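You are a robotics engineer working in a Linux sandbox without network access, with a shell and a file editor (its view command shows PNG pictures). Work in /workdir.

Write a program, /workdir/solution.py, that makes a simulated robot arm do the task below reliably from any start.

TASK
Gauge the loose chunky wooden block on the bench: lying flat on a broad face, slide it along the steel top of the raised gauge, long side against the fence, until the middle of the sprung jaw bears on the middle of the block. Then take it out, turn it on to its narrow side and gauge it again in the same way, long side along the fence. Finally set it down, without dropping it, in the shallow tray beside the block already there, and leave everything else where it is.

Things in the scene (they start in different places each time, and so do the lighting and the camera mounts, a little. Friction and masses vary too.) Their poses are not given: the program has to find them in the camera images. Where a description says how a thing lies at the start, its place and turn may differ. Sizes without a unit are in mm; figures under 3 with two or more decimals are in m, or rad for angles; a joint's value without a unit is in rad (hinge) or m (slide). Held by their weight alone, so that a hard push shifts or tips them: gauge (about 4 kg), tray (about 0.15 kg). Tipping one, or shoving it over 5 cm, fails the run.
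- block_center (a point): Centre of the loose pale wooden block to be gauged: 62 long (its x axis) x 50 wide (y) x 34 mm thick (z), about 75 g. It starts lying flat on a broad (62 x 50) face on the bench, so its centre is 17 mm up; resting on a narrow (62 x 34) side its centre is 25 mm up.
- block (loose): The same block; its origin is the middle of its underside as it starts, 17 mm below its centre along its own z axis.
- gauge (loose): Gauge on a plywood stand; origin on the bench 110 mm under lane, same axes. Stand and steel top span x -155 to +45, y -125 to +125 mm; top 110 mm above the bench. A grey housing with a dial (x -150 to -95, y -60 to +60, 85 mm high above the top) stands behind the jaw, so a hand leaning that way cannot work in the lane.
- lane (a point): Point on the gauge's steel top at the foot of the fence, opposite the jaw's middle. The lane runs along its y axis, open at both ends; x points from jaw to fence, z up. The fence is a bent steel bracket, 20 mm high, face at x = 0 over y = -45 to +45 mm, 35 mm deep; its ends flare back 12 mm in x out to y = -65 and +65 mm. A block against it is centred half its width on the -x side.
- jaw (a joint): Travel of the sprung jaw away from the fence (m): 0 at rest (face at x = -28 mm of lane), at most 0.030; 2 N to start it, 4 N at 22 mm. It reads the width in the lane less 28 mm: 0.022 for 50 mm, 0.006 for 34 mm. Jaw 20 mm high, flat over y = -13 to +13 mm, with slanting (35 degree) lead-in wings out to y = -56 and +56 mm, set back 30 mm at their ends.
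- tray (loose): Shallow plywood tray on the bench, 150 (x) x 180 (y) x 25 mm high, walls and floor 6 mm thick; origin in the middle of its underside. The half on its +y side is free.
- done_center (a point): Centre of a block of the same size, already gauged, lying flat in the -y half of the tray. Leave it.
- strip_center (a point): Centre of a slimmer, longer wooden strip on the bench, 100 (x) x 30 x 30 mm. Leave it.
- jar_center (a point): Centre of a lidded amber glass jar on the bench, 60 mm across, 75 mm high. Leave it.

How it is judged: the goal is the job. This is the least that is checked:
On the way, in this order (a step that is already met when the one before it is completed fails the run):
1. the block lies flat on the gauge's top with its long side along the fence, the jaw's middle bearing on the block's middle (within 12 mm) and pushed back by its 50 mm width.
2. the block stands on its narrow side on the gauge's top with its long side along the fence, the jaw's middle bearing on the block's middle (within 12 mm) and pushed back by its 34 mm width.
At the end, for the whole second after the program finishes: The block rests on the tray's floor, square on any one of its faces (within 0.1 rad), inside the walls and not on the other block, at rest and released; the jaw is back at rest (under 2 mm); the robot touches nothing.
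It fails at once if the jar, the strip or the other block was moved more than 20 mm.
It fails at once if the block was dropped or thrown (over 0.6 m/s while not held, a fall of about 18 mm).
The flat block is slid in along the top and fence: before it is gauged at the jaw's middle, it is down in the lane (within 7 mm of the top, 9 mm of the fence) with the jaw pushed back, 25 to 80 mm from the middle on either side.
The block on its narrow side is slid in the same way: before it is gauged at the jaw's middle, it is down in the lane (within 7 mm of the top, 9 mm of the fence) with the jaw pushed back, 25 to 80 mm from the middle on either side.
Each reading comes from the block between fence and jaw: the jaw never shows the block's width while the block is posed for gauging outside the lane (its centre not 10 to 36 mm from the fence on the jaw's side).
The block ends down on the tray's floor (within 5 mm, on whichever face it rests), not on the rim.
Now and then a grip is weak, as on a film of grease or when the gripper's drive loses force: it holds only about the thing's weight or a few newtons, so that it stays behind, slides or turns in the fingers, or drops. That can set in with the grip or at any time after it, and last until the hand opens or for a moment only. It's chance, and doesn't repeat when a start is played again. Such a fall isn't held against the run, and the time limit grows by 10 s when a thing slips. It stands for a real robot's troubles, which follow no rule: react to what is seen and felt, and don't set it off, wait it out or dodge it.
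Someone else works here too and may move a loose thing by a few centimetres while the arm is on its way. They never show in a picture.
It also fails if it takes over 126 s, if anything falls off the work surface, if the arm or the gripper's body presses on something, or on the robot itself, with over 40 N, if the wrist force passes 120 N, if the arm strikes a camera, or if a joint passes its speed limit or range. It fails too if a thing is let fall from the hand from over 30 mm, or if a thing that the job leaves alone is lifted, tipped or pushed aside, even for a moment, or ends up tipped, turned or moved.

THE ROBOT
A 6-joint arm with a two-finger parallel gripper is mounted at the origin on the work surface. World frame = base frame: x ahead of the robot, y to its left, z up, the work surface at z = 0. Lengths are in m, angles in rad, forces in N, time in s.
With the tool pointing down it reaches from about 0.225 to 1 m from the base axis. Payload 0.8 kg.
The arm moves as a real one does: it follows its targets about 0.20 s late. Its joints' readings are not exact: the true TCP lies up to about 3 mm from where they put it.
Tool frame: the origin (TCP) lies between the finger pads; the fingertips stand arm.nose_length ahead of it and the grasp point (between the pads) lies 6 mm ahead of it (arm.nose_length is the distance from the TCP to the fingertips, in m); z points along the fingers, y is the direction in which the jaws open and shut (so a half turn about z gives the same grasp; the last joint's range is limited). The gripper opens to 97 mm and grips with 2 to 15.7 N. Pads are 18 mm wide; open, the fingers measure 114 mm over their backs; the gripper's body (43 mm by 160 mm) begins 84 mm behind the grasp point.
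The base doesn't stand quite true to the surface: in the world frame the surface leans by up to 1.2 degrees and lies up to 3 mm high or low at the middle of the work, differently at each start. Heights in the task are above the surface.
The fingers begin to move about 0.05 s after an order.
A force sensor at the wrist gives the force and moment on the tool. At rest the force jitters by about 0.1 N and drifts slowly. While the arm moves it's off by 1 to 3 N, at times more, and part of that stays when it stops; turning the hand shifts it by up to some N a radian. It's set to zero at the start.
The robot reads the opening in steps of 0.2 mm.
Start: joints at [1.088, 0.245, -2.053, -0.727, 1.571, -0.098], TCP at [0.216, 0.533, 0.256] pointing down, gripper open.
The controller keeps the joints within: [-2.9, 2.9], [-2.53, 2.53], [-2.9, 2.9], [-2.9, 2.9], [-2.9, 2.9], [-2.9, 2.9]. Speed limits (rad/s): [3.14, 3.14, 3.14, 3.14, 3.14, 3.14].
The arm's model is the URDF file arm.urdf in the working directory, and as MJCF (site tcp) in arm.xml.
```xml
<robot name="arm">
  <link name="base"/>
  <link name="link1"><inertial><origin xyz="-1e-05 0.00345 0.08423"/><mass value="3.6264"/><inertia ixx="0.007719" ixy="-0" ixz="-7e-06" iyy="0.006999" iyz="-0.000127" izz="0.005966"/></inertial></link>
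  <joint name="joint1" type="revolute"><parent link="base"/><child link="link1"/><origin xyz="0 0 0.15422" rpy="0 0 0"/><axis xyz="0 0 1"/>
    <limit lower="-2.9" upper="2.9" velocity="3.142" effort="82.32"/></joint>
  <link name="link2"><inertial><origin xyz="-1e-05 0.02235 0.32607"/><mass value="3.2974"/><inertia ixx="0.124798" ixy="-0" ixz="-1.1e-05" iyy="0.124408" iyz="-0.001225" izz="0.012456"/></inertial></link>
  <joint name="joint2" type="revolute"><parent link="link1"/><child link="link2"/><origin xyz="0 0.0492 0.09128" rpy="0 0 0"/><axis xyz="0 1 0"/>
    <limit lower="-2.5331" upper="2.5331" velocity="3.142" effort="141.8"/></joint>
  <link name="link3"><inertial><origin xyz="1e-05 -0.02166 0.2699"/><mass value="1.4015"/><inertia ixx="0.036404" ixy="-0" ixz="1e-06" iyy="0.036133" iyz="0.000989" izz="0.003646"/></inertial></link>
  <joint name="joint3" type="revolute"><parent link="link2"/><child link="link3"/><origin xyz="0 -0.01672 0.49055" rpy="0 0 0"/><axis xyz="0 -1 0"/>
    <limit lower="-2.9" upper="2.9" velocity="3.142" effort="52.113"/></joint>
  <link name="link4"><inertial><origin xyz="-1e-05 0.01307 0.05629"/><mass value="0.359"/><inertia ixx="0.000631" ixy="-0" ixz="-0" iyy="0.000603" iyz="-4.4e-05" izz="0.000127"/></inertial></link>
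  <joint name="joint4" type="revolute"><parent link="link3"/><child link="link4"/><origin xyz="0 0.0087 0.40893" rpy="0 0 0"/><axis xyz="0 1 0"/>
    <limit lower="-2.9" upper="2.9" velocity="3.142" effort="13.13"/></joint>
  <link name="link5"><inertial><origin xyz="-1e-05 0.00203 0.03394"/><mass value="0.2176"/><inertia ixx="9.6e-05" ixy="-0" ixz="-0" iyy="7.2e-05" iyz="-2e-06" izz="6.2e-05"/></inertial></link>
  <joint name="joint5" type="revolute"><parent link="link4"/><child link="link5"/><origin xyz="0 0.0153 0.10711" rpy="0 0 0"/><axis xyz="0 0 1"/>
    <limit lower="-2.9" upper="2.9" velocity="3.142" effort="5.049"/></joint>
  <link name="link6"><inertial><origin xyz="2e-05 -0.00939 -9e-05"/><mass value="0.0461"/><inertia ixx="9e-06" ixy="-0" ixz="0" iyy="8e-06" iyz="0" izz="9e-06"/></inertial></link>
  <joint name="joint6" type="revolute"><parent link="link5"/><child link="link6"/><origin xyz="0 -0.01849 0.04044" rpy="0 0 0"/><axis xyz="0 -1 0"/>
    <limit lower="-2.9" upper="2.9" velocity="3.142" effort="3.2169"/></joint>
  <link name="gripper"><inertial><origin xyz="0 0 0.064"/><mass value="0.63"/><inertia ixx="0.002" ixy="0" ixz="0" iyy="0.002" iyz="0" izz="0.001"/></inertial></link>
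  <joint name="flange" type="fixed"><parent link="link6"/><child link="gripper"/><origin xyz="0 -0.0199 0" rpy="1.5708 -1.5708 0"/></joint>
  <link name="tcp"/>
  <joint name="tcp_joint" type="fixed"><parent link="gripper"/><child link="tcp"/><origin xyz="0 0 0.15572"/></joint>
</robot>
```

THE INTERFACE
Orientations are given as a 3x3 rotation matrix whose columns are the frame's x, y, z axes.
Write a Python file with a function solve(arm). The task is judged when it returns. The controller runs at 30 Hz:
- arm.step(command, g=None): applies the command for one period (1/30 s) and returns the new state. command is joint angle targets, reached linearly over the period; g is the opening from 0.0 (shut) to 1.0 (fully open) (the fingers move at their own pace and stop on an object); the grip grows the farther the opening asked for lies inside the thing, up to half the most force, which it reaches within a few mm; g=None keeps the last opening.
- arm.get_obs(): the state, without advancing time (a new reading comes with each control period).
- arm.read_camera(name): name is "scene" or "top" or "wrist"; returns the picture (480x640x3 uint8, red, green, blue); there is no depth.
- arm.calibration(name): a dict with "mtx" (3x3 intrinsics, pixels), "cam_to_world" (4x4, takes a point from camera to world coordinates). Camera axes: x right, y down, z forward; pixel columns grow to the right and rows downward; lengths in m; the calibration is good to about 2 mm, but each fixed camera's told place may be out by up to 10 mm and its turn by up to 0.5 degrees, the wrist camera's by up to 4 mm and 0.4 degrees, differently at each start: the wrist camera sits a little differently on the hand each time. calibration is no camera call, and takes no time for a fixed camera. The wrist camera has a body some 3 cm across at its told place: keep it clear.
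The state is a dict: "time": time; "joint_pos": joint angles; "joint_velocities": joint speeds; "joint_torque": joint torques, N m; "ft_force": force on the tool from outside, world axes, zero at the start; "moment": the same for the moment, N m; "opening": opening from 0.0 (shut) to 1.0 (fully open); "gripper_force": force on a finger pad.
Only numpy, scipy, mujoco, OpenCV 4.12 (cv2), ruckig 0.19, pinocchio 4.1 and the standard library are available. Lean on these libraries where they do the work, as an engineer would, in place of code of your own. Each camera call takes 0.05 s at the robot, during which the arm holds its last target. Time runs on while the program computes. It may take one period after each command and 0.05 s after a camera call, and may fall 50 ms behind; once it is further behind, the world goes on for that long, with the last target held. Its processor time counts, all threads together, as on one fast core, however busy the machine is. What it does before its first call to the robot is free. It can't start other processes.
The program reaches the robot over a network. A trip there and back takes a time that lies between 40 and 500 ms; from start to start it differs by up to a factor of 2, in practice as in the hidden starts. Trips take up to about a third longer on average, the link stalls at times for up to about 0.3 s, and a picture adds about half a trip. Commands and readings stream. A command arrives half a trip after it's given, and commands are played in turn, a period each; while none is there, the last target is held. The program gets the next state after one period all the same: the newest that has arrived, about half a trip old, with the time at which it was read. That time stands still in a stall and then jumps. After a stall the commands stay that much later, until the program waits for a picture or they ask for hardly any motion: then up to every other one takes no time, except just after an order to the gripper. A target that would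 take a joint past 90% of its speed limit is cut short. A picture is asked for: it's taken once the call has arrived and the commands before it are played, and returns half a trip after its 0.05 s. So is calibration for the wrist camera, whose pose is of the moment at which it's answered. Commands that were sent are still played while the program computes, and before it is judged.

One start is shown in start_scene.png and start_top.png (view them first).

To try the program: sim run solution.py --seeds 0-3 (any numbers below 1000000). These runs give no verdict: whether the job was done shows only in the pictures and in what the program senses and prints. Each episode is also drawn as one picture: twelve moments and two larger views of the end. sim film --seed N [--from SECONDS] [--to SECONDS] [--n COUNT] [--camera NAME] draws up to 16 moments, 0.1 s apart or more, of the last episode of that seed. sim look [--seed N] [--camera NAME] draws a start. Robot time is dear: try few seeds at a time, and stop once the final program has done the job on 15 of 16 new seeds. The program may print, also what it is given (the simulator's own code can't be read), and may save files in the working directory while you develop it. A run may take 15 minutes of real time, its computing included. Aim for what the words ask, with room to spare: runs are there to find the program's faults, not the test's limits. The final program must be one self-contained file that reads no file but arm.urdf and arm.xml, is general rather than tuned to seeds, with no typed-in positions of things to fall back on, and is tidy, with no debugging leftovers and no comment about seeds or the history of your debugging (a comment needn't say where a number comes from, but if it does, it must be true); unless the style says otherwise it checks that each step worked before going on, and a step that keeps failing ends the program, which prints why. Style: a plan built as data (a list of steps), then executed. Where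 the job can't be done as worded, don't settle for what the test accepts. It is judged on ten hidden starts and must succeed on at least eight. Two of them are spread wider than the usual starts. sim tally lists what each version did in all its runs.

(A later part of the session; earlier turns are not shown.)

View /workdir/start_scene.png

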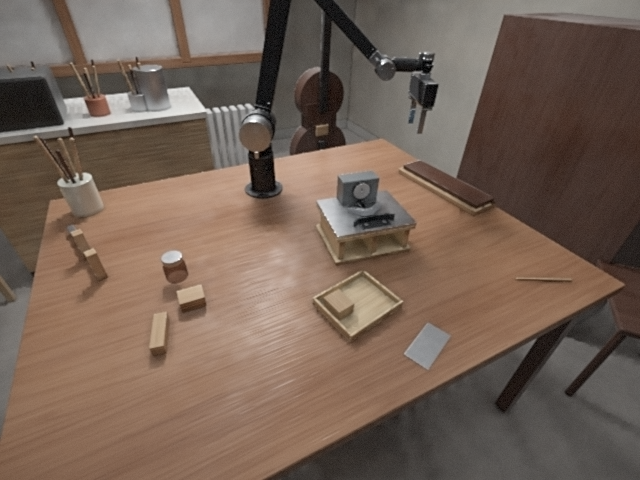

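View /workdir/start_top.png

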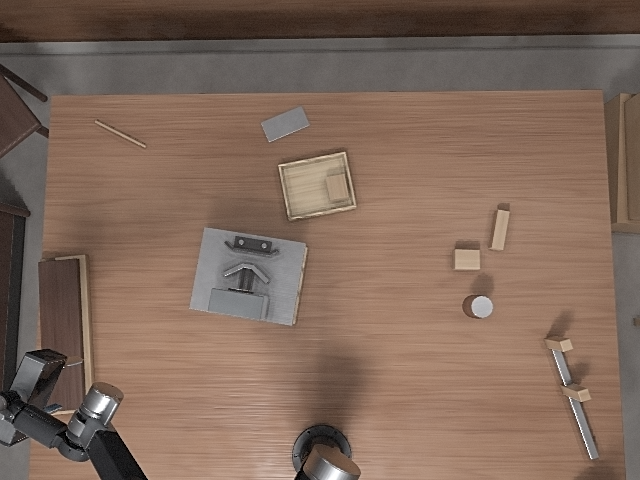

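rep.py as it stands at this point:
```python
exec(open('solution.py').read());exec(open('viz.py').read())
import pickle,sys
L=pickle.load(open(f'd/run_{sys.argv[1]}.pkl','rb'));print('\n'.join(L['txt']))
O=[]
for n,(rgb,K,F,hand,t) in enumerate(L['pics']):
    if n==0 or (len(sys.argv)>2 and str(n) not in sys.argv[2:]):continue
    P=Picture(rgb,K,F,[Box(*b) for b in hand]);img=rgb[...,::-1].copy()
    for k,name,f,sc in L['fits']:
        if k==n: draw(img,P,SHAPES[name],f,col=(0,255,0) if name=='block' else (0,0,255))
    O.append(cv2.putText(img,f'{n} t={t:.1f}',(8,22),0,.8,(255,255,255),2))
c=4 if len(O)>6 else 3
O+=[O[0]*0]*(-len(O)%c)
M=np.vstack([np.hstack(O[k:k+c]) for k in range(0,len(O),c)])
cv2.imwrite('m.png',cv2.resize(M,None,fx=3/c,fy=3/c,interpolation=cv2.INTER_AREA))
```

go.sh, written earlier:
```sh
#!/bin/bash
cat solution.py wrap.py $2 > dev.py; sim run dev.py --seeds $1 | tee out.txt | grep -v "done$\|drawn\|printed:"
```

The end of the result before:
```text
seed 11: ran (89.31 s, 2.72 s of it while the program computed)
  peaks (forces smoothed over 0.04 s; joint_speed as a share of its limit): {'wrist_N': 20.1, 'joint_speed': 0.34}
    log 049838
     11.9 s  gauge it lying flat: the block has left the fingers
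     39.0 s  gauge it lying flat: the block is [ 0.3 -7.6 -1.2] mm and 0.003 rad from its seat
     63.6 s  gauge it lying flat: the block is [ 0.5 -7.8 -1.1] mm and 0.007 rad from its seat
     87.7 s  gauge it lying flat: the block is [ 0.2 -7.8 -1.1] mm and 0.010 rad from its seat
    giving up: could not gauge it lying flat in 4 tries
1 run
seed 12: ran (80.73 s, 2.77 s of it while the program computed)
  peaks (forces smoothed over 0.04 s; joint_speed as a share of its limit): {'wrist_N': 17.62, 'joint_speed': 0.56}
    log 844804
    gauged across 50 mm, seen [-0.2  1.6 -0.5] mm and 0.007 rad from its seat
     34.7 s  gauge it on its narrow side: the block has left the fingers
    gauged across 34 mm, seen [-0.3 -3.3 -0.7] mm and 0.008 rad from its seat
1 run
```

```bash
cd /workdir && cat solution.py
```

```bash
cd /workdir && python rep.py 049838 | head -150; cat wrap.py inj.py go.sh plot.py ed.py
```

```text
"""Gauge a wooden block flat and on its narrow side, then set it down in the tray.

The block is held by its two ends, the hand leaning a little towards the gauge's housing.
A quarter turn about the axis through the pads stands it on its narrow side and leaves the
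hand leaning out over the fence, so one grasp serves for both readings.

Things are found roughly in the top picture and then exactly, just before each is touched,
by fitting their edges in the wrist picture. The gauge's top and fence and the tray's floor
are found by touch. A block that slips is put down, or searched for, and grasped anew.

Poses are 4x4 matrices. Lengths are in metres, except in the shape helpers, which take mm.
"""
import itertools
from collections import deque, namedtuple
from functools import cached_property

import cv2
import mujoco
import numpy as np
from ruckig import InputParameter, Ruckig, Trajectory
from scipy.spatial.transform import Rotation

cv2.setNumThreads(1)
inv, norm = np.linalg.inv, np.linalg.norm
X, Y, Z = np.eye(3)


class StepFailed(Exception):
    """A step's check did not pass."""


class Slipped(StepFailed):
    """The block is no longer held as it was."""


def require(condition, complaint, kind=StepFailed):
    if not condition:
        raise kind(complaint)


# ---------------------------------------------------------------- geometry

def turn(vector):
    return cv2.Rodrigues(np.asarray(vector, float))[0]


def rotvec(rotation):
    return Rotation.from_matrix(rotation).as_rotvec()


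def pose(position=(0, 0, 0), rotation=np.eye(3)):
    result = np.eye(4)
    result[:3, :3], result[:3, 3] = rotation, position
    return result


def shifted(frame, offset):
    return pose(frame[:3, 3] + offset, frame[:3, :3])


def apply(frame, points):
    return np.asarray(points) @ frame[:3, :3].T + frame[:3, 3]


def difference(a, b):
    """Distance and angle between two poses."""
    return norm(a[:3, 3] - b[:3, 3]), norm(rotvec(a[:3, :3].T @ b[:3, :3]))


def heading(vector):
    return np.arctan2(vector[1], vector[0])


Box = namedtuple("Box", "frame half")
CORNERS = np.array(list(itertools.product((-1, 1), repeat=3)))
HALF_TURNS = [pose(rotation=np.diag(d)) for d in ((1, 1, 1), (1, -1, -1), (-1, 1, -1), (-1, -1, 1))]


def box(x, y, z):
    spans = np.array([x, y, z]) / 1000
    return Box(pose(spans.mean(1)), np.ptp(spans, axis=1) / 2)


def wall(start, end, thickness, height):
    """An upright wall whose face runs from start to end; its thickness lies towards +x."""
    start, end = np.array([*start, height / 2]), np.array([*end, height / 2])
    along = (end - start) / norm(end - start)
    across = np.cross(along, Z) * np.sign(along[1])
    return Box(pose((start + end + across * thickness) / 2000, turn(Z * heading(along))),
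               np.array([norm(end - start), abs(thickness), height]) / 2000)


def placed(frame, boxes):
    return [Box(frame @ b.frame, b.half) for b in boxes]


def corners(b):
    return apply(b.frame, CORNERS * b.half)


def face_edges(b, axis=2, side=1):
    ring = (CORNERS * b.half)[CORNERS[:, axis] == side][[0, 1, 3, 2]]
    return apply(b.frame, np.stack([ring, np.roll(ring, -1, 0)], 1))


def gap(first, second):
    """The least gap between two sets of boxes along their separating axes; negative if they overlap."""
    fa, ha = (np.array(v)[:, None] for v in zip(*first))
    fb, hb = (np.array(v)[None] for v in zip(*second))
    a, b = np.broadcast_arrays(fa[..., :3, :3].swapaxes(-1, -2), fb[..., :3, :3].swapaxes(-1, -2))
    crossed = np.cross(a[..., :, None, :], b[..., None, :, :]).reshape(*a.shape[:2], 9, 3)
    axes = np.concatenate([a, b, crossed], -2)
    axes = axes / (norm(axes, axis=-1, keepdims=True) + 1e-12)
    apart = abs(axes @ (fa - fb)[..., :3, 3:])
    reach = abs(axes @ a.swapaxes(-1, -2)) @ ha[..., None] + abs(axes @ b.swapaxes(-1, -2)) @ hb[..., None]
    return (apart - reach).max(-2).min()


def hidden(eye, points, boxes):
    """Which of the points lie behind one of the boxes, seen from the eye."""
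    if not boxes:
        return np.zeros(len(points), bool)
    frames, halves = (np.array(v) for v in zip(*boxes))
    halves = halves[:, None] - 0.0004
    origin = (eye - frames[:, None, :3, 3]) @ frames[:, :3, :3]
    ray = (points - eye) @ frames[:, :3, :3] + 1e-12
    low, high = (-halves - origin) / ray, (halves - origin) / ray
    enter, leave = np.minimum(low, high).max(-1), np.maximum(low, high).min(-1)
    return ((enter < leave) & (enter < 1) & (leave > 0)).any(0)


# ---------------------------------------------------------------- shapes

# What the task does not give (wall and pad thicknesses, pad length, lid) is measured in wrist pictures.
BLOCK = box((-31, 31), (-25, 25), (-17, 17))
FLAT, NARROW, ON_END = np.eye(3), turn(X * np.pi / 2), turn(Y * np.pi / 2)
STRIP = box((-50, 50), (-15, 15), (0, 30))
JAR = [Box(pose(Z * 0.0375, turn(Z * a)), np.array([0.030, 0.0125, 0.0375])) for a in np.arange(4) * np.pi / 4]
LID_RADIUS, JAR_HEIGHT = 0.0265, 0.075

GAUGE_HEIGHT, FENCE_HEIGHT = 0.110, 0.020
STAND = box((-155, 45), (-125, 125), (-110, 0))
HOUSING = box((-150, -95), (-60, 60), (0, 85))
DIAL = box((-96, -86), (-28, 28), (22, 78))
FOOT = box((0, 35), (-45, 45), (0, 3))
FENCE = [wall((0, -45), (0, 45), 6, 20), wall((0, 45), (12, 65), 6, 20), wall((0, -45), (12, -65), 6, 20)]
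JAW = [wall((-28, -13), (-28, 13), -10, 20), wall((-28, 13), (-58, 56), -10, 20),
       wall((-28, -13), (-58, -56), -10, 20), box((-95, -38), (-14, 14), (0, 16))]
WING_AT_CORNER = wall((-30, -43), (15, 21.5), -10, 20)    # the wing, from the point where the block's corner meets it
GAUGE = [STAND, HOUSING, DIAL, FOOT, *FENCE]

TRAY_FLOOR = 0.006
TRAY_OUTSIDE = box((-75, 75), (-90, 90), (0, 25))
TRAY_INSIDE = box((-69, 69), (-84, 84), (6, 25))
TRAY = [box((-75, 75), (-90, 90), (0, 6)), box((-75, -69), (-90, 90), (0, 25)), box((69, 75), (-90, 90), (0, 25)),
        box((-75, 75), (-90, -84), (0, 25)), box((-75, 75), (84, 90), (0, 25))]

TRAY_TAKEN = box((-69, 69), (-84, -8), (6, 40))

FULL_OPENING, GRASP_POINT = 0.097, 0.006
PALM = box((-21.5, 21.5), (-80, 80), (-156, -78))
PADS = [box((-8.5, 8.5), y, (-33.5, 16.5)) for y in ((48.5, 51.5), (-51.5, -48.5))]


def fingers(opening):
    return [box((-9, 9), (side * opening * 500, side * (opening * 500 + 9)), (-78, 17)) for side in (-1, 1)]


# A shape gives its solid boxes, its edges as seen from a point, and whether it is pale wood throughout.
Shape = namedtuple("Shape", "solids edges pale")


def facing_edges(b, eye):
    """The edges of those faces of a box that are well turned towards the eye."""
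    local = apply(inv(b.frame), eye)
    facing = (abs(local) - b.half) / norm(local)
    return np.concatenate([face_edges(b, i, np.sign(local[i])) for i in range(3) if facing[i] > 0.4 * facing.max()])


def lid_edges():
    angles = np.linspace(0, 2 * np.pi, 17)
    ring = np.c_[LID_RADIUS * np.cos(angles), LID_RADIUS * np.sin(angles), np.full(17, JAR_HEIGHT)]
    return np.stack([ring[:-1], ring[1:]], 1)


def fence_edges():
    """The long edges of the fence's top, and the edges of its two free ends."""
    tops = np.concatenate([face_edges(b) for b in FENCE])
    return np.concatenate([tops[norm(tops[:, 1] - tops[:, 0], axis=1) > 0.01], *(face_edges(b, 0) for b in FENCE[1:])])


GAUGE_EDGES = np.concatenate([face_edges(STAND), face_edges(FOOT), face_edges(HOUSING), face_edges(HOUSING, 0),
                              fence_edges()])
TRAY_EDGES = np.concatenate([face_edges(TRAY_OUTSIDE), face_edges(TRAY_INSIDE)])
SHAPES = {
    "block": Shape([BLOCK], lambda eye: facing_edges(BLOCK, eye), True),
    "strip": Shape([STRIP], lambda eye: facing_edges(STRIP, eye), True),
    "tray": Shape(TRAY, lambda eye: TRAY_EDGES, True),
    "gauge": Shape(GAUGE + JAW, lambda eye: GAUGE_EDGES, False),
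    "jar": Shape([], lambda eye: lid_edges(), False),
}


# ---------------------------------------------------------------- vision

Fit = namedtuple("Fit", "frame score")
GOOD_BLOCK, GOOD_FIT = 0.75, 0.5    # least scores of a fit to the loose block, and to anything else


class Picture:
    """A camera picture, and the fitting of shapes to it."""

    BINS = 8            # edge directions told apart in the coarse search
    PIECE = 14          # pixels of model edge per measurement
    FULL_EDGE = 0.10    # gradient of the log colour that counts as a full edge

    def __init__(self, rgb, intrinsics, frame, hand=()):
        self.intrinsics, self.frame, self.hand = intrinsics, frame, list(hand)
        self.eye = frame[:3, 3]
        self.looks_down = frame[2, 2] < -0.6    # a level view is backlit and sees the gauge's top edge on
        self.height, self.width = rgb.shape[:2]
        self.log = cv2.log(cv2.GaussianBlur(rgb.astype(np.float32), (0, 0), 0.9) + 6)
        # Brightness, red against blue and green against the two, scaled to like contrast.
        self.colour = cv2.transform(self.log, np.array([[0.3, 0.5, 0.2], [1.5, 0, -1.5], [-4, 8, -4]], np.float32))

    @cached_property
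    def materials(self):
        """Maps of pale wood, which is yellower than the bench, and of grey metal."""
        red, green, blue = cv2.split(self.log)
        saturation, hue = cv2.magnitude(red - green, green - blue), np.arctan2(green - blue, red - green)
        wood = saturation[::6, ::6] > 0.2
        if not wood.any():
            raise StepFailed("no bench in the picture")
        grey = saturation < 0.4 * np.median(saturation[::6, ::6][wood])
        yellower = np.clip((hue - np.percentile(hue[::6, ::6][wood], 45)) * ~grey, 0, 0.16).astype(np.float32)
        # Colour bleeds over a few pixels, so a patch ends where it has half its height.
        border = np.maximum(0.035, cv2.dilate(yellower, np.ones((7, 7), np.uint8)) / 2)
        pale = np.clip((yellower - border) / 0.03 + 0.5, 0, 1)
        return pale.astype(np.float32), grey.astype(np.float32)

    @cached_property
    def directed_edges(self):
        """Edge strength by direction, at half size."""
        gx, gy = (cv2.Sobel(self.colour, -1, *d, scale=1 / 8) for d in ((1, 0), (0, 1)))
        add = np.ones((1, 3), np.float32)
        cos2, sin2 = (cv2.resize(cv2.transform(v, add), None, fx=0.5, fy=0.5, interpolation=cv2.INTER_AREA)
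                      for v in (gx * gx - gy * gy, 2 * gx * gy))
        energy = cv2.magnitude(cos2, sin2) + 1e-9
        strength = np.minimum(np.sqrt(energy) / self.FULL_EDGE, 1)
        angles = (np.arange(self.BINS) * 2 * np.pi / self.BINS).astype(np.float32)
        return [strength * np.clip(2 * (cos2 * np.cos(a) + sin2 * np.sin(a)) / energy - 0.7, 0, 1) for a in angles]

    def project(self, points):
        local = (points - self.eye) @ self.frame[:3, :3]
        return local[..., :2] / np.maximum(local[..., 2:], 1e-3) * self.intrinsics[0, 0] + self.intrinsics[:2, 2]

    def on_level(self, pixel, height):
        ray = self.frame[:3, :3] @ inv(self.intrinsics) @ [*pixel, 1]
        return self.eye + ray * (height - self.eye[2]) / ray[2]

    def pixel_size(self, point):
        return norm(point - self.eye) / self.intrinsics[0, 0]

    def contains(self, pixels, margin=4):
        return ((pixels > margin) & (pixels < [self.width - 1 - margin, self.height - 1 - margin])).all(-1)

    def outline(self, points):
        return cv2.convexHull(np.rint(self.project(points)).clip(-4000, 4000).astype(np.int32))

    def pieces(self, shape, frame, others):
        """The shape's visible edges, cut into short pieces, in the shape's own frame."""
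        edges = shape.edges(apply(inv(frame), self.eye))
        ends = self.project(apply(frame, edges))
        counts = np.clip(np.rint(norm(ends[:, 1] - ends[:, 0], axis=1) / self.PIECE), 1, 24).astype(int)
        index = np.repeat(np.arange(len(edges)), counts)
        share = (np.concatenate([np.arange(n) for n in counts])[:, None] + [0.15, 0.85]) / counts[index, None]
        cut = edges[index, :1] + share[..., None] * (edges[index, 1:] - edges[index, :1])
        world = apply(frame, cut)
        pixels = self.project(world)
        covered = hidden(self.eye, world.reshape(-1, 3), [*placed(frame, shape.solids), *others, *self.hand])
        usable = self.contains(pixels).all(1) & (norm(pixels[:, 1] - pixels[:, 0], axis=1) > 2)
        return cut[usable & ~covered.reshape(-1, 2).any(1)]

    def measure(self, world, reach):
        """For each piece: its normal in the picture, and the offset and strength of the best edge near it."""
        ends = self.project(world)
        along = ends[:, 1] - ends[:, 0]
        normal = along[:, ::-1] * [-1, 1] / norm(along, axis=1, keepdims=True)
        offsets = np.arange(-reach - 2, reach + 3)
        spots = (ends[:, None, None, 0] + np.linspace(0, 1, 5)[:, None] * along[:, None, None]
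                 + offsets[:, None, None] * normal[:, None, None]).astype(np.float32)
        samples = cv2.remap(self.colour, spots.reshape(len(ends), -1, 2), None, cv2.INTER_LINEAR,
                            borderMode=cv2.BORDER_REPLICATE)
        profile = samples.reshape(len(ends), len(offsets), 5, 3).mean(2)
        strength = norm(profile[:, 2:] - profile[:, :-2], axis=2) / 2
        best = (strength[:, 1:-1] * np.exp(-0.5 * (offsets[2:-2] / reach) ** 2)).argmax(1)
        before, peak, after = (strength[np.arange(len(ends)), best + i] for i in range(3))
        fraction = np.clip(0.5 * (after - before) / np.maximum(2 * peak - before - after, 1e-6), -1, 1)
        is_peak = peak > 0.9 * np.maximum(before, after)
        return normal, best - reach + fraction, np.minimum(peak / self.FULL_EDGE, 1) * is_peak

    def refine(self, shape, frame, sigma, others=(), reaches=(6, 4, 3, 2, 2), axes=np.eye(3)):
        """Pull a pose on to the picture's edges. sigma is how far it may shift along and turn about the axes."""
        cut = self.pieces(shape, frame, others)
        if len(cut) < 6:
            return Fit(frame, 0.0)
        axes = np.kron(np.eye(2), axes)
        stiffness, moved = axes / np.square(sigma) @ axes.T, np.zeros(6)
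        for reach in reaches:
            world = apply(frame, cut)
            normal, offset, strength = self.measure(world, reach)
            middle = world.mean(1)
            local = (middle - self.eye) @ self.frame[:3, :3]
            slope = np.c_[normal, -(normal * local[:, :2]).sum(1) / local[:, 2]] * self.intrinsics[0, 0] / local[:, 2:]
            slope = slope @ self.frame[:3, :3].T
            jacobian = np.c_[slope, np.cross(middle - frame[:3, 3], slope)]
            step = np.zeros(6)
            for scale in (reach, reach / 2, reach / 4):
                weight = strength / (1 + ((offset - jacobian @ step) / scale) ** 2)
                weighted = jacobian.T * weight
                step = np.linalg.solve(weighted @ jacobian + stiffness, weighted @ offset - stiffness @ moved)
            moved += step
            frame = pose(frame[:3, 3] + step[:3], turn(step[3:]) @ frame[:3, :3])
        _, offset, strength = self.measure(apply(frame, cut), 2)
        return Fit(frame, float(np.mean(np.sqrt(strength) * np.exp(-(offset / 1.8) ** 2))))
< truncated lines 326-923 >
...ose for gauging this face; with no face, for setting the block in the tray."""
        return self.tray_pose(held) if face is None else self.lane_pose(face, held)

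    def jaw_beside(self, block):
        """The jaw's boxes, pushed back as far as the block makes it go."""
        for travel in np.arange(0, 0.031, 0.003):
            jaw = placed(self.things["gauge"] @ pose(-X * travel), JAW)
            if gap(jaw, [Box(block, BLOCK.half)]) > -0.002:
                break
        return jaw

    def choose_grasp(self, faces):
        """The grasp that is clear of everything and serves for the most of the faces still to come; or None."""
        axes = self.block[:3, :3].T
        upright = abs(axes[:, 2]).argmax()
        up = axes[upright] * np.sign(axes[upright, 2])
        obstacles = self.obstacles(self.block) + self.jaw_beside(self.block)
        best, best_merit = None, -np.inf
        # Held off centre, the block can be turned and the fingers still pass over the fence.
        heights = sorted({0.005, round(BLOCK.half[upright] - 0.012, 3)})
        points = list(itertools.product(heights, (-0.0055, 0.0)))
        for across, lean, (height, side) in itertools.product([i for i in range(3) if i != upright], LEANS, points):
            width = 2 * BLOCK.half[across]
            for y in (axes[across], -axes[across]):
                x = np.cross(up, y)
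                point = self.block[:3, 3] + height * up + side * x
                tool = pose(point, np.c_[x, y, -up] @ turn(-Y * lean)) @ pose(-Z * GRASP_POINT)
                joints, room = self.clearance(tool, width + 2 * FINGER_ROOM, obstacles,
                                              [Z * z for z in (0, 0.03, 0.07, 0.12)])
                if room < 0.002 or abs(joints[5]) > 2.7:
                    continue
                held = inv(tool) @ self.block
                served = len(list(itertools.takewhile(lambda f: self.next_pose(f, held) is not None, faces)))
                turnable = served > 0 or self.can_turn(held, faces[0])
                effort = 0.015 * abs(joints[5] - self.robot.joints[5]) + 0.01 * abs(joints[5]) + 0.1 * abs(lean)
                merit = served + 0.5 * turnable - 150 * max(0.006 - room, 0) - effort
                if merit > best_merit:
                    best, best_merit = Grasp(tool, width), merit
            if best_merit > len(faces) + 0.35:
                break
        return best

    @staticmethod
    def can_turn(held, face):
        """Whether the block, held so, could be put on this face with the hand leaning no more than suits the bench."""
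        block = pose(rotation=FLAT if face is None else face)
        return min(tilt_of(block @ symmetry @ inv(held)) for symmetry in HALF_TURNS) < np.radians(50)

    # ---- handling

    def rise(self):
        """Straight up to travel height, righting the hand on the way if it leans far."""
        robot = self.robot
        tool = robot.target
        if tool[2, 3] > TRAVEL_HEIGHT - 0.02:
            return
        rotation = tool[:3, :3]
        if tilt_of(tool) > np.radians(55):
            robot.move(shifted(tool, Z * 0.04))
            rotation = leaning(yaw_of(tool))
        robot.move(pose([*tool[:2, 3], TRAVEL_HEIGHT], rotation))

    def go_over(self, tool):
        self.rise()
        self.robot.swing(pose([*tool[:2, 3], TRAVEL_HEIGHT], tool[:3, :3]))

    def pick(self, faces):
        robot = self.robot
        guess = self.choose_grasp(faces)
        self.find_block(None if guess is None else yaw_of(guess.tool))
        for _ in range(3):
            grasp = self.choose_grasp(faces)
            require(grasp is not None, "there is no room to grasp the block")
            above = shifted(grasp.tool, Z * (half_height(self.block[:3, :3]) + 0.028))
            robot.set_opening(grasp.width + 2 * FINGER_ROOM)
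            if robot.target[2, 3] > TRAVEL_HEIGHT - 0.02 or difference(robot.target, above)[1] > 0.5:
                self.go_over(above)
            robot.move(above, guarded=True)
            expected = self.block
            self.block = self.recheck_block(self.look())
            shift, angle = difference(expected, self.block)
            if shift < 0.008 and angle < 0.1:
                break
        else:
            raise StepFailed("the block keeps moving")
        tool = self.block @ inv(expected) @ grasp.tool
        robot.move(shifted(tool, Z * (above - grasp.tool)[2, 3]))
        robot.move(tool, 0.04, guarded=True)
        robot.wait(0.3)
        robot.set_opening(grasp.width - 0.012)
        robot.wait(0.4)
        robot.wait(1.2, lambda: robot.state["gripper_force"] > 6)
        robot.wait(0.1)
        self.width = grasp.width
        require(abs(robot.opening - grasp.width) < 0.004, "the fingers did not close on the block")
        require(robot.state["gripper_force"] > 4, "the grip is weak")
        self.held, robot.gripped = inv(robot.tool) @ self.block, grasp.width
        self.held[1, 3] = 0
        robot.move(shifted(tool, Z * 0.04), 0.12)

    def recheck_block(self, picture, good=0.85):
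        """The block's pose from just above it, allowing for its having been moved."""
        shape, sigma = SHAPES["block"], slack(0.005, 0.003, 0.01, 0.05)
        near = picture.polish(shape, picture.refine(shape, self.block, sigma, reaches=(8, 6, 4, 3, 2, 2)), sigma)
        if near.score > good:
            return near.frame
        level = self.block[2, 3] - half_height(self.block[:3, :3])
        fit = locate_block(picture, self.block[:3, 3], [level], [self.block[:3, :3]],
                           self.solids("strip") + self.solids("tray")[1:])
        require(fit.score > GOOD_BLOCK, "the block is not under the hand")
        return fit.frame

    def let_go(self):
        robot = self.robot
        self.block = robot.tool @ self.held
        self.held, self.is_down, robot.gripped = None, False, None
        robot.set_opening(self.width + 2 * FINGER_ROOM)
        robot.wait(0.4)
        robot.wait(1.0, lambda: robot.opening > self.width + FINGER_ROOM)
        robot.move(shifted(robot.target, Z * 0.05), 0.15)

    def set_down(self, tool, doubt):
        """Lower the block until it touches, which is within doubt of this tool pose, and let it go."""
        robot = self.robot
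        robot.move(shifted(tool, Z * doubt), 0.06, guarded=True)
        robot.settle()
        self.is_down = robot.touch(-Z, doubt + 0.025, robot.force(), 0.004)
        require(self.is_down, "nothing is felt under the block")
        robot.wait(0.3)
        self.let_go()

    def park(self, face):
        """Put the block down, on this face if it can be, to take a better hold of it."""
        for choice in (FLAT if face is None else face, FLAT, NARROW, ON_END):
            tool = self.parking_pose(choice, self.held)
            if tool is not None:
                break
        require(tool is not None, "there is nowhere to put the block down")
        on_gauge = self.over_gauge(tool[:3, 3])
        if not on_gauge or norm((tool - self.robot.target)[:2, 3]) > 0.05 or tool[:3, 1] @ self.robot.target[:3, 1] < 0.9:
            self.go_over(tool)
        self.robot.move(shifted(tool, Z * 0.04), guarded=True)
        self.set_down(tool, 0.007 if on_gauge else 0.012)

    def recover(self):
        """After a failed step: let go of a block that is down or gone, and get the hand clear."""
        robot = self.robot
        if self.held is not None and (self.is_down or robot.gripped is None):
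            self.let_go()
        elif self.held is None:
            robot.set_opening(max(robot.opening, self.width + 2 * FINGER_ROOM))
            robot.wait(0.3)
        self.rise()

    # ---- the steps

    def survey(self):
        """Correct the wrist camera's mount, and find everything in the top picture."""
        calibration = self.arm.calibration("wrist")
        told = inv(self.robot.tool) @ calibration["cam_to_world"]
        self.intrinsics = calibration["mtx"]
        fit = true_mount(self.arm.read_camera("wrist"), self.intrinsics, told)
        require(fit.score > GOOD_FIT, "the pads are not seen in the wrist picture")
        self.mount = fit.frame
        self.things, self.block = survey_bench(self.fixed_picture("top"))

    def hold(self, *faces):
        """Get the block into the hand in a way that serves for the first of the faces, and if it can be for all."""
        for _ in range(3):
            if self.held is None:
                self.pick(faces)
            if self.next_pose(faces[0], self.held) is not None:
                return
            print("this hold will not do; putting the block down to take another")
            self.park(faces[0])
        raise StepFailed("no hold on the block serves")

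    def gauge(self, face, *later):
        """Put the block on the gauge's top and slide it along the fence to the jaw's middle."""
        robot = self.robot
        self.hold(face, *later)
        lane = self.things["gauge"]
        view = pose(apply(lane, [-0.035, 0, 0]), leaning(heading(lane[:3, 0])))
        distance, angle = difference(robot.target, shifted(view, lane[:3, :3] @ [0, LANE_MOUTH, 0.07]))
        if distance < 0.02 and angle < 0.2:     # the block has just been taken out
            self.confirm(self.look(), "gauge", 0.006)
        else:
            self.go_over(view)
            self.measure(self.look(), "gauge")

        def at_mouth(spare, height):
            tool = self.lane_pose(face, self.held)
            require(tool is not None, "the block has shifted too far in the fingers", Slipped)
            return shifted(tool, self.things["gauge"][:3, :3] @ [-spare, LANE_MOUTH, height])

        # The gauge was measured with the hand nearly upright, so that is less exact for a hand that leans far.
        doubt = 0.008 if tilt_of(at_mouth(0, 0)) > np.radians(40) else 0.004
        spare = min(doubt, WING_MOUTH - 2 * lane_half(face)[0])
        robot.move(at_mouth(spare, 0.035), guarded=True)
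        picture = self.look()
        if picture.looks_down:
            self.confirm(picture, "gauge", 0.006)
        robot.move(at_mouth(spare, 0.035))
        robot.move(at_mouth(spare, doubt), 0.05, guarded=True)
        robot.settle()
        self.rest = rest = robot.force()
        to_fence, along, up = self.things["gauge"][:3, :3].T
        on_top, on_fence = Press(-up, 3.5, 14.0), Press(to_fence, 1.0, 7.0)
        self.is_down = True
        require(robot.touch(-up, doubt + 0.006, rest), "the block gives way instead of pressing on the top", Slipped)
        robot.slide(along * (LANE_JOIN - LANE_MOUTH), 0.03, rest, [on_top])
        robot.wait(0.4)
        require(robot.touch(to_fence, spare + 0.006, rest), "the block does not press on the fence", Slipped)
        press = robot.slide(-along * LANE_JOIN, 0.022, rest, [on_fence, on_top], dwell=3.0)
        require((press > -1).all(), "the block does not stay against the fence and the top", Slipped)
        self.check_seated(face)

    def check_seated(self, face):
        picture = self.look()
        lane = relocate(picture, "gauge", self.things["gauge"], slack(0.002, 0.002, 0.004, 0.004))
        require(lane.score > GOOD_FIT - 0.15, "the gauge has been moved")
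        block = inv(lane.frame) @ self.robot.tool @ self.held
        error = (block - seat(face))[:3, 3]
        angle = min(difference(block @ symmetry, seat(face))[1] for symmetry in HALF_TURNS)
        report = f"{(error * 1000).round(1)} mm and {angle:.3f} rad from its seat"
        # A level view hardly shows the distance from the fence, which has been felt.
        allowed = [0.005 if picture.looks_down else 0.015, 0.007, 0.007]
        require((abs(error) < allowed).all() and angle < 0.085, f"the block is {report}", Slipped)
        print(f"gauged across {lane_half(face)[0] * 2000:.0f} mm, seen {report}")

    def take_out(self):
        """Slide the block back out of the lane and lift it off the top."""
        if self.held is None:
            return      # it was let go after a slip; the next step picks it up
        robot, lane = self.robot, self.things["gauge"]
        robot.move(shifted(robot.tool, lane[:3, :3] @ [-0.002, 0, 0.0025]), 0.02)
        robot.slide(lane[:3, 1] * LANE_MOUTH, 0.06, self.rest, [Press(-lane[:3, 2], -np.inf, 3.0)])
        self.is_down = False
        robot.move(shifted(robot.target, Z * 0.04), 0.15)

    def in_tray(self):
        """Whether the loose block rests squarely on the floor of the tray's free half."""
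        block = inv(self.things["tray"]) @ self.block
        points = corners(Box(block, BLOCK.half))
        return (abs(block[2, :3]).max() > np.cos(0.07) and abs(points[:, 2].min() - TRAY_FLOOR) < 0.012
                and (abs(points[:, :2]) < TRAY_INSIDE.half[:2] + 0.002).all() and block[1, 3] > 0)

    def stow(self):
        """Set the block down in the free half of the tray."""
        robot = self.robot
        if self.held is None and norm((self.block - self.things["tray"])[:2, 3]) < 0.1:
            self.find_block()
            if self.in_tray():
                return
        self.hold(None)

        def over_floor(height):
            tool = self.tray_pose(self.held)
            require(tool is not None, "the block has shifted too far in the fingers", Slipped)
            return shifted(tool, Z * height)

        yaw = yaw_of(over_floor(0))
        self.go_over(pose(self.things["tray"][:3, 3] - turn(Z * yaw) @ (X * 0.125), leaning(yaw)))
        picture = self.look()
        self.measure(picture, "tray")
        self.things["tray"] = facing_free_half(picture, self.things["tray"])
        self.go_over(over_floor(0))
        robot.move(over_floor(0.06), guarded=True)
        self.confirm(self.look(track=False), "tray", 0.013)   # pale on pale, the held block is not told well
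        self.set_down(over_floor(0), 0.007)
        robot.move(shifted(robot.target, Z * 0.04))
        self.block = self.recheck_block(self.look(), GOOD_FIT + 0.1)
        require(self.in_tray(), "the block is not resting in the tray")


PLAN = [
    ("survey the bench", Job.survey, ()),
    ("pick up the block", Job.hold, (FLAT, NARROW)),
    ("gauge it lying flat", Job.gauge, (FLAT, NARROW)),
    ("take it out", Job.take_out, ()),
    ("gauge it on its narrow side", Job.gauge, (NARROW,)),
    ("take it out again", Job.take_out, ()),
    ("set it down in the tray", Job.stow, ()),
]
TRIES = 4


def solve(arm):
    job = Job(arm)
    for name, action, arguments in PLAN:
        for attempt in range(TRIES):
            try:
                if attempt:
                    job.recover()
                action(job, *arguments)
                break
            except StepFailed as failure:
                print(f"{job.robot.state['time']:5.1f} s  {name}: {failure}")
        else:
            print(f"giving up: could not {name} in {TRIES} tries")
            return
        print(f"{job.robot.state['time']:5.1f} s  {name}: done")
```

```text
0.0 mount [ 3.9 -1.5 -1.5] 0.69
0.0 pic 1 block [ 709.1 -112.9   23.7   -0.     0.   169.5] 0.91
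0.0 pic 1 block [662.8  10.7  22.   -0.   -0.   -9.3] 0.77
0.0 pic 1 survey gauge [468.8 372.2 109.6  -0.   -0.  -13.4] 1.00
0.0 pic 1 survey tray [700.  -61.5   0.4  -0.   -0.  -10.5] 1.00
0.0 pic 1 survey jar [ 431.4 -383.3    0.1    0.    -0.   -78.7] 1.00
0.0 pic 1 survey strip [ 613.2 -261.6    0.    -0.     0.     1.5] 1.00
0.0 pic 1 survey block [ 542.4 -411.5   17.    -0.    -0.    66.9] 1.00
>>   0.0 s  survey the bench: done
0.0 grasp (array([ 535.5, -408.5,   27.6, -180. ,  -20. ,  -23.1]), np.float64(0.062), np.float64(20.0)) cpu 0.00
4.9 pic 2 jar [ 443.3 -386.1   -1.5   -0.1    0.   -78.7] 0.98
4.9 pic 2 block [ 554.3 -415.5   18.2    0.     0.    65.6] 1.27
4.9 grasp (array([ 547.5, -412.4,   28.8,  180. ,  -20. ,  -24.4]), np.float64(0.062), np.float64(20.0)) cpu 0.01
7.3 pic 3 block [ 554.1 -412.7   14.9    0.3    0.2   66. ] 1.18
7.3 pic 3 recheck [ 554.1 -412.7   14.9    0.3    0.2   66. ] 0.85
>>  10.5 s  pick up the block: done
11.0 FAULT carry
>>  11.9 s  gauge it lying flat: the block has left the fingers
13.1 grasp (array([ 545.4, -407.9,  264. ,  179.8,  -19.5,  -23.9]), np.float64(0.062), np.float64(20.0)) cpu 0.01
14.9 pic 4 block [ 524.5 -396.2   14.7   -0.    -0.    79.7] 1.34
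14.9 grasp (array([ 517. , -394.9,   25.3, -180. ,  -20. ,  -10.3]), np.float64(0.062), np.float64(20.0)) cpu 0.02
17.6 pic 5 recheck [ 523.9 -394.6   12.    -0.    -0.1   79.5] 0.84
24.6 pic 6 held [   4.5    0.2   10.8 -160.     0.   -90. ] 0.89
24.6 pic 6 gauge [482.3 375.1 103.3   0.3  -0.7 -13.9] 0.88
26.7 pic 7 held [   4.5    0.3   11.  -160.     0.   -90. ] 0.77
26.7 pic 7 gauge [483.8 374.5 101.2   0.3  -0.6 -14.1] 0.74
30.5 touch [ 0.  0. -1.] True 4.1 mm
32.1 slide give [-0.] press [6.7]
34.4 touch [ 1.  -0.2  0. ] True 3.1 mm
38.0 slide give [-0.1 -0.5] press [4.3 6.7]
39.0 pic 8 held [   4.8    0.3    9.6 -160.     0.   -90. ] 0.83
39.0 pic 8 seat gauge [481.9 375.6 103.5  -0.1  -0.5 -14.1] 0.80
>>  39.0 s  gauge it lying flat: the block is [ 0.3 -7.6 -1.2] mm and 0.003 rad from its seat
40.9 grasp (array([448.6, 376.1, 129.8, 180. , -20.4, -14.2]), np.float64(0.062), np.float64(20.0)) cpu 0.02
42.2 pic 9 gauge [483.1 374.6 103.4   0.9  -0.6 -13.9] 0.75
42.2 pic 9 block [457.1 374.  122.4   0.1   0.   75.8] 1.31
42.2 grasp (array([449.8, 375.8, 133.1, 180. , -19.9, -14.2]), np.float64(0.062), np.float64(20.0)) cpu 0.02
44.7 pic 10 recheck [456.1 373.9 119.9   0.4   0.2  76.1] 0.86
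49.8 pic 11 held [   2.6    0.4   13.1 -160.    -0.1  -89.9] 0.91
49.8 pic 11 gauge [482.5 375.6 101.5   0.1  -0.6 -14. ] 0.78
51.8 pic 12 held [   1.8    0.5   15.5 -160.    -0.1  -89.9] 0.84
51.8 pic 12 gauge [483.2 374.3 102.6   0.   -0.6 -14.1] 0.73
54.7 touch [ 0. -0. -1.] True 1.1 mm
56.3 slide give [0.] press [6.5]
59.0 touch [ 1.  -0.2  0. ] True 3.7 mm
62.6 slide give [-0.1 -0.5] press [5.2 7.5]
63.6 pic 13 held [   1.5    0.3   14.6 -160.    -0.1  -90. ] 0.87
63.6 pic 13 seat gauge [482.  375.6 103.3  -0.2  -0.6 -14.1] 0.83
>>  63.6 s  gauge it lying flat: the block is [ 0.5 -7.8 -1.1] mm and 0.007 rad from its seat
65.5 grasp (array([448.8, 376. , 129.6, 179.6, -20.3, -14.2]), np.float64(0.062), np.float64(20.0)) cpu 0.02
66.9 pic 14 gauge [483.1 374.5 103.3   1.1  -0.5 -13.8] 0.75
66.9 pic 14 block [457.2 373.7 123.3   0.1   0.   76.1] 1.28
66.9 grasp (array([449.9, 375.5, 133.9, 180. , -19.9, -13.9]), np.float64(0.062), np.float64(20.0)) cpu 0.02
69.3 pic 15 recheck [455.9 374.  119.4   0.2   0.1  75.8] 0.93
74.3 pic 16 held [   2.9    0.3   12.5 -160.    -0.   -90. ] 0.88
74.3 pic 16 gauge [482.6 375.  101.5   0.   -0.4 -14.1] 0.79
76.4 pic 17 held [   2.8    0.3   13.  -160.    -0.   -90. ] 0.80
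76.4 pic 17 gauge [483.2 374.3 102.7   0.   -0.4 -14.2] 0.81
79.8 touch [ 0. -0. -1.] True 2.8 mm
81.4 slide give [0.] press [8.4]
83.1 touch [ 1.  -0.2  0. ] True 2.9 mm
86.7 slide give [-0.3 -0.7] press [5.8 8.1]
87.7 pic 18 held [   2.7    0.3   11.4 -160.    -0.   -90.1] 0.81
87.7 pic 18 seat gauge [481.9 375.6 103.5  -0.2  -0.6 -14.1] 0.80
>>  87.7 s  gauge it lying flat: the block is [ 0.2 -7.8 -1.1] mm and 0.010 rad from its seat
>> giving up: could not gauge it lying flat in 4 tries

# ---- dev wrapper
import pickle,time,sys
np.set_printoptions(precision=1,suppress=True,linewidth=200)
def show(f): return np.r_[f[:3,3]*1000,np.degrees(Rotation.from_matrix(f[:3,:3]).as_euler('xyz'))]
LOG=dict(steps=[],pics=[],fits=[],txt=[]);J=[None]
_print=print
def note(*a): LOG['txt'].append('%.1f '%J[0].robot.state['time']+' '.join(map(str,a)))
def print(*a): _print(*a);LOG['txt'].append('>> '+' '.join(map(str,a)))
_pi=Picture.__init__
def pi(self,rgb,K,F,hand=()):
    _pi(self,rgb,K,F,hand);self.n=len(LOG['pics']);LOG['pics'].append((rgb,K,F,self.hand,J[0].robot.state['time']))
Picture.__init__=pi
def rec(p,name,frame,score,tag,rel=None):
    LOG['fits'].append((p.n,name,frame,score));note('pic',p.n,tag,show(frame if rel is None else rel),'%.2f'%score)
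_l,_lb,_lh,_tm,_sb=locate,locate_block,locate_held,true_mount,survey_bench
def locate(p,name,*a,**k):
    r=_l(p,name,*a,**k);rec(p,name,*r,name);return r
def locate_block(p,*a,**k):
    r=_lb(p,*a,**k);rec(p,'block',*r,'block');return r
def locate_held(p,tool,*a,**k):
    r=_lh(p,tool,*a,**k);rec(p,'block',tool@r.frame,r.score,'held',r.frame);return r
def true_mount(a,b,told):
    r=_tm(a,b,told);note('mount',(r.frame-told)[:3,3]*1000,'%.2f'%r.score);return r
def survey_bench(p):
    T,B=_sb(p)
    for n,f in [*T.items(),('block',B)]: rec(p,n,f,1,'survey '+n)
    return T,B
_rb=Job.recheck_block
def rb(self,p,*a):
    f=_rb(self,p,*a);rec(p,'block',f,p.refine(SHAPES['block'],f,[1e-5]*6,reaches=(2,)).score,'recheck');return f
Job.recheck_block=rb
_t=Robot.touch
def touch(self,d,travel,rest,*a):
    s=self.target;r=_t(self,d,travel,rest,*a);note('touch',d.round(1),r,'%.1f mm'%((self.target-s)[:3,3]@d*1000));return r
Robot.touch=touch
_s=Robot.slide
def slide(self,o,sp,rest,pr,dwell=0):
    s=self.target;r=_s(self,o,sp,rest,pr,dwell);note('slide give',np.array([p[0] for p in pr])@(self.target-s)[:3,3]*1000,'press',r);return r
Robot.slide=slide
_rl=relocate
def relocate(p,name,*a):
    r=_rl(p,name,*a)
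    if sys._getframe(1).f_code.co_name=='check_seated': rec(p,name,*r,'seat gauge')
    return r
_st=Robot.step
def st(self,q,g=None):
    try:_st(self,q,g)
    finally:LOG['steps'].append((q,g,self.state))
Robot.step=st
_cg=Job.choose_grasp
def cg(self,faces):
    t=time.process_time();g=_cg(self,faces);note('grasp',None if g is None else (show(g.tool),g.width,np.degrees(tilt_of(g.tool)).round()),'cpu %.2f'%(time.process_time()-t));return g
Job.choose_grasp=cg
_ji=Job.__init__
def ji(self,arm): _ji(self,arm);J[0]=self
Job.__init__=ji
_solve=solve
def solve(arm):
    tag=str(time.time_ns())[-9:-3];_print('log',tag)
    try:_solve(arm)
    finally:
        LOG['pics']=[(a,b,c,[tuple(x) for x in h],t) for a,b,c,h,t in LOG['pics']]
        pickle.dump(LOG,open(f'/workdir/d/run_{tag}.pkl','wb'))

# ---- fault injection: open the fingers for a moment at a chosen point
import os
def _install(arm_kind):
    pass
FAULT=open('/workdir/fault.txt').read().split()
ST=dict(done=False,t0=None,n=0)
_st2=Robot.step
def st2(self,q,g=None):
    j=J[0]
    if not ST['done'] and self.gripped:
        T=self.forward(q);rel=apply(inv(j.things['gauge']),T[:3,3]);tr=apply(inv(j.things['tray']),T[:3,3]);ng=sum('gauged across' in x for x in LOG['txt'])
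        c=dict(carry=T[2,3]>.2, wide=abs(rel[0]+.035)<.003 and abs(rel[1])<.003 and rel[2]>.1, turn=ng==1 and tilt_of(T)>.8, totray=ng==2 and rel[1]<-.17,
               tray=ng==2 and norm(tr[:2])<.06 and tr[2]<.1, lane=ng==1 and tilt_of(T)>1 and rel[1]>-.04)[FAULT[0]]
        if c: ST['done']=True;ST['n']=9;g=.85;note('FAULT',FAULT[0]);ST['g']=(self.gripped-.012)/.097
    elif ST['n']:
        ST['n']-=1
        if not ST['n']: g=ST['g']
    _st2(self,q,g)
Robot.step=st2
#!/bin/bash
cat solution.py wrap.py $2 > dev.py; sim run dev.py --seeds $1 | tee out.txt | grep -v "done$\|drawn\|printed:"
exec(open('solution.py').read())
import pickle,sys
L=pickle.load(open(f'd/run_{sys.argv[1]}.pkl','rb'));t0,t1=map(float,sys.argv[2:4])
m=mujoco.MjModel.from_xml_path('arm.xml');d=mujoco.MjData(m)
def fk(q):
    d.qpos[:]=q;mujoco.mj_kinematics(m,d);return d.site_xpos[0].copy()
G=[f[2] for f in L['fits'] if f[1]=='gauge'][2]
S=[s for s in L['steps'] if t0<s[2]['time']<t1]
t=np.array([s[2]['time'] for s in S]);F=np.array([s[2]['ft_force'] for s in S])@G[:3,:3]
C=apply(inv(G),[fk(s[0]) for s in S])*1000;M=apply(inv(G),[fk(s[2]['joint_pos']) for s in S])*1000
img=np.full((1200,1900,3),255,np.uint8)
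def panel(y0,h,lo,hi,step,cur):
    for v in np.arange(np.ceil(lo/step)*step,hi,step):
        y=int(y0+h*(hi-v)/(hi-lo));cv2.line(img,(0,y),(1900,y),(215,215,215));cv2.putText(img,'%g'%v,(0,y),0,.45,(0,0,0))
    for v,c,w in cur: cv2.polylines(img,[np.c_[(t-t0)/(t1-t0)*1900,y0+h*(hi-np.clip(v,lo,hi))/(hi-lo)].astype(np.int32)],False,c,w)
for v in range(int(t0)+1,int(t1)+1):
    x=int((v-t0)/(t1-t0)*1900);cv2.line(img,(x,0),(x,1200),(215,215,215));cv2.putText(img,str(v),(x,1195),0,.5,(0,0,0))
cols=[(0,0,255),(0,160,0),(255,0,0)]
panel(0,560,-14,16,2,[(F[:,i],cols[i],1) for i in range(3)])
k=np.argmin(abs(M[:,1])+C[:,2]);ref=M[k]
panel(580,600,-8,8,1,[(A[:,i]-ref[i] if i!=1 else A[:,1]/15,cols[i],w) for i in range(3) for A,w in((C,1),(M,2))])
cv2.imwrite('p.png',img)
s=open('solution.py').read()
def cut(a,b,new):
    global s
    i=s.index(a);j=s.index(b,i);s=s[:i]+new+s[j:]
def rep(a,b):
    global s
    assert s.count(a)==1,(a,s.count(a));s=s.replace(a,b)
def save(): open('solution.py','w').write(s)
```

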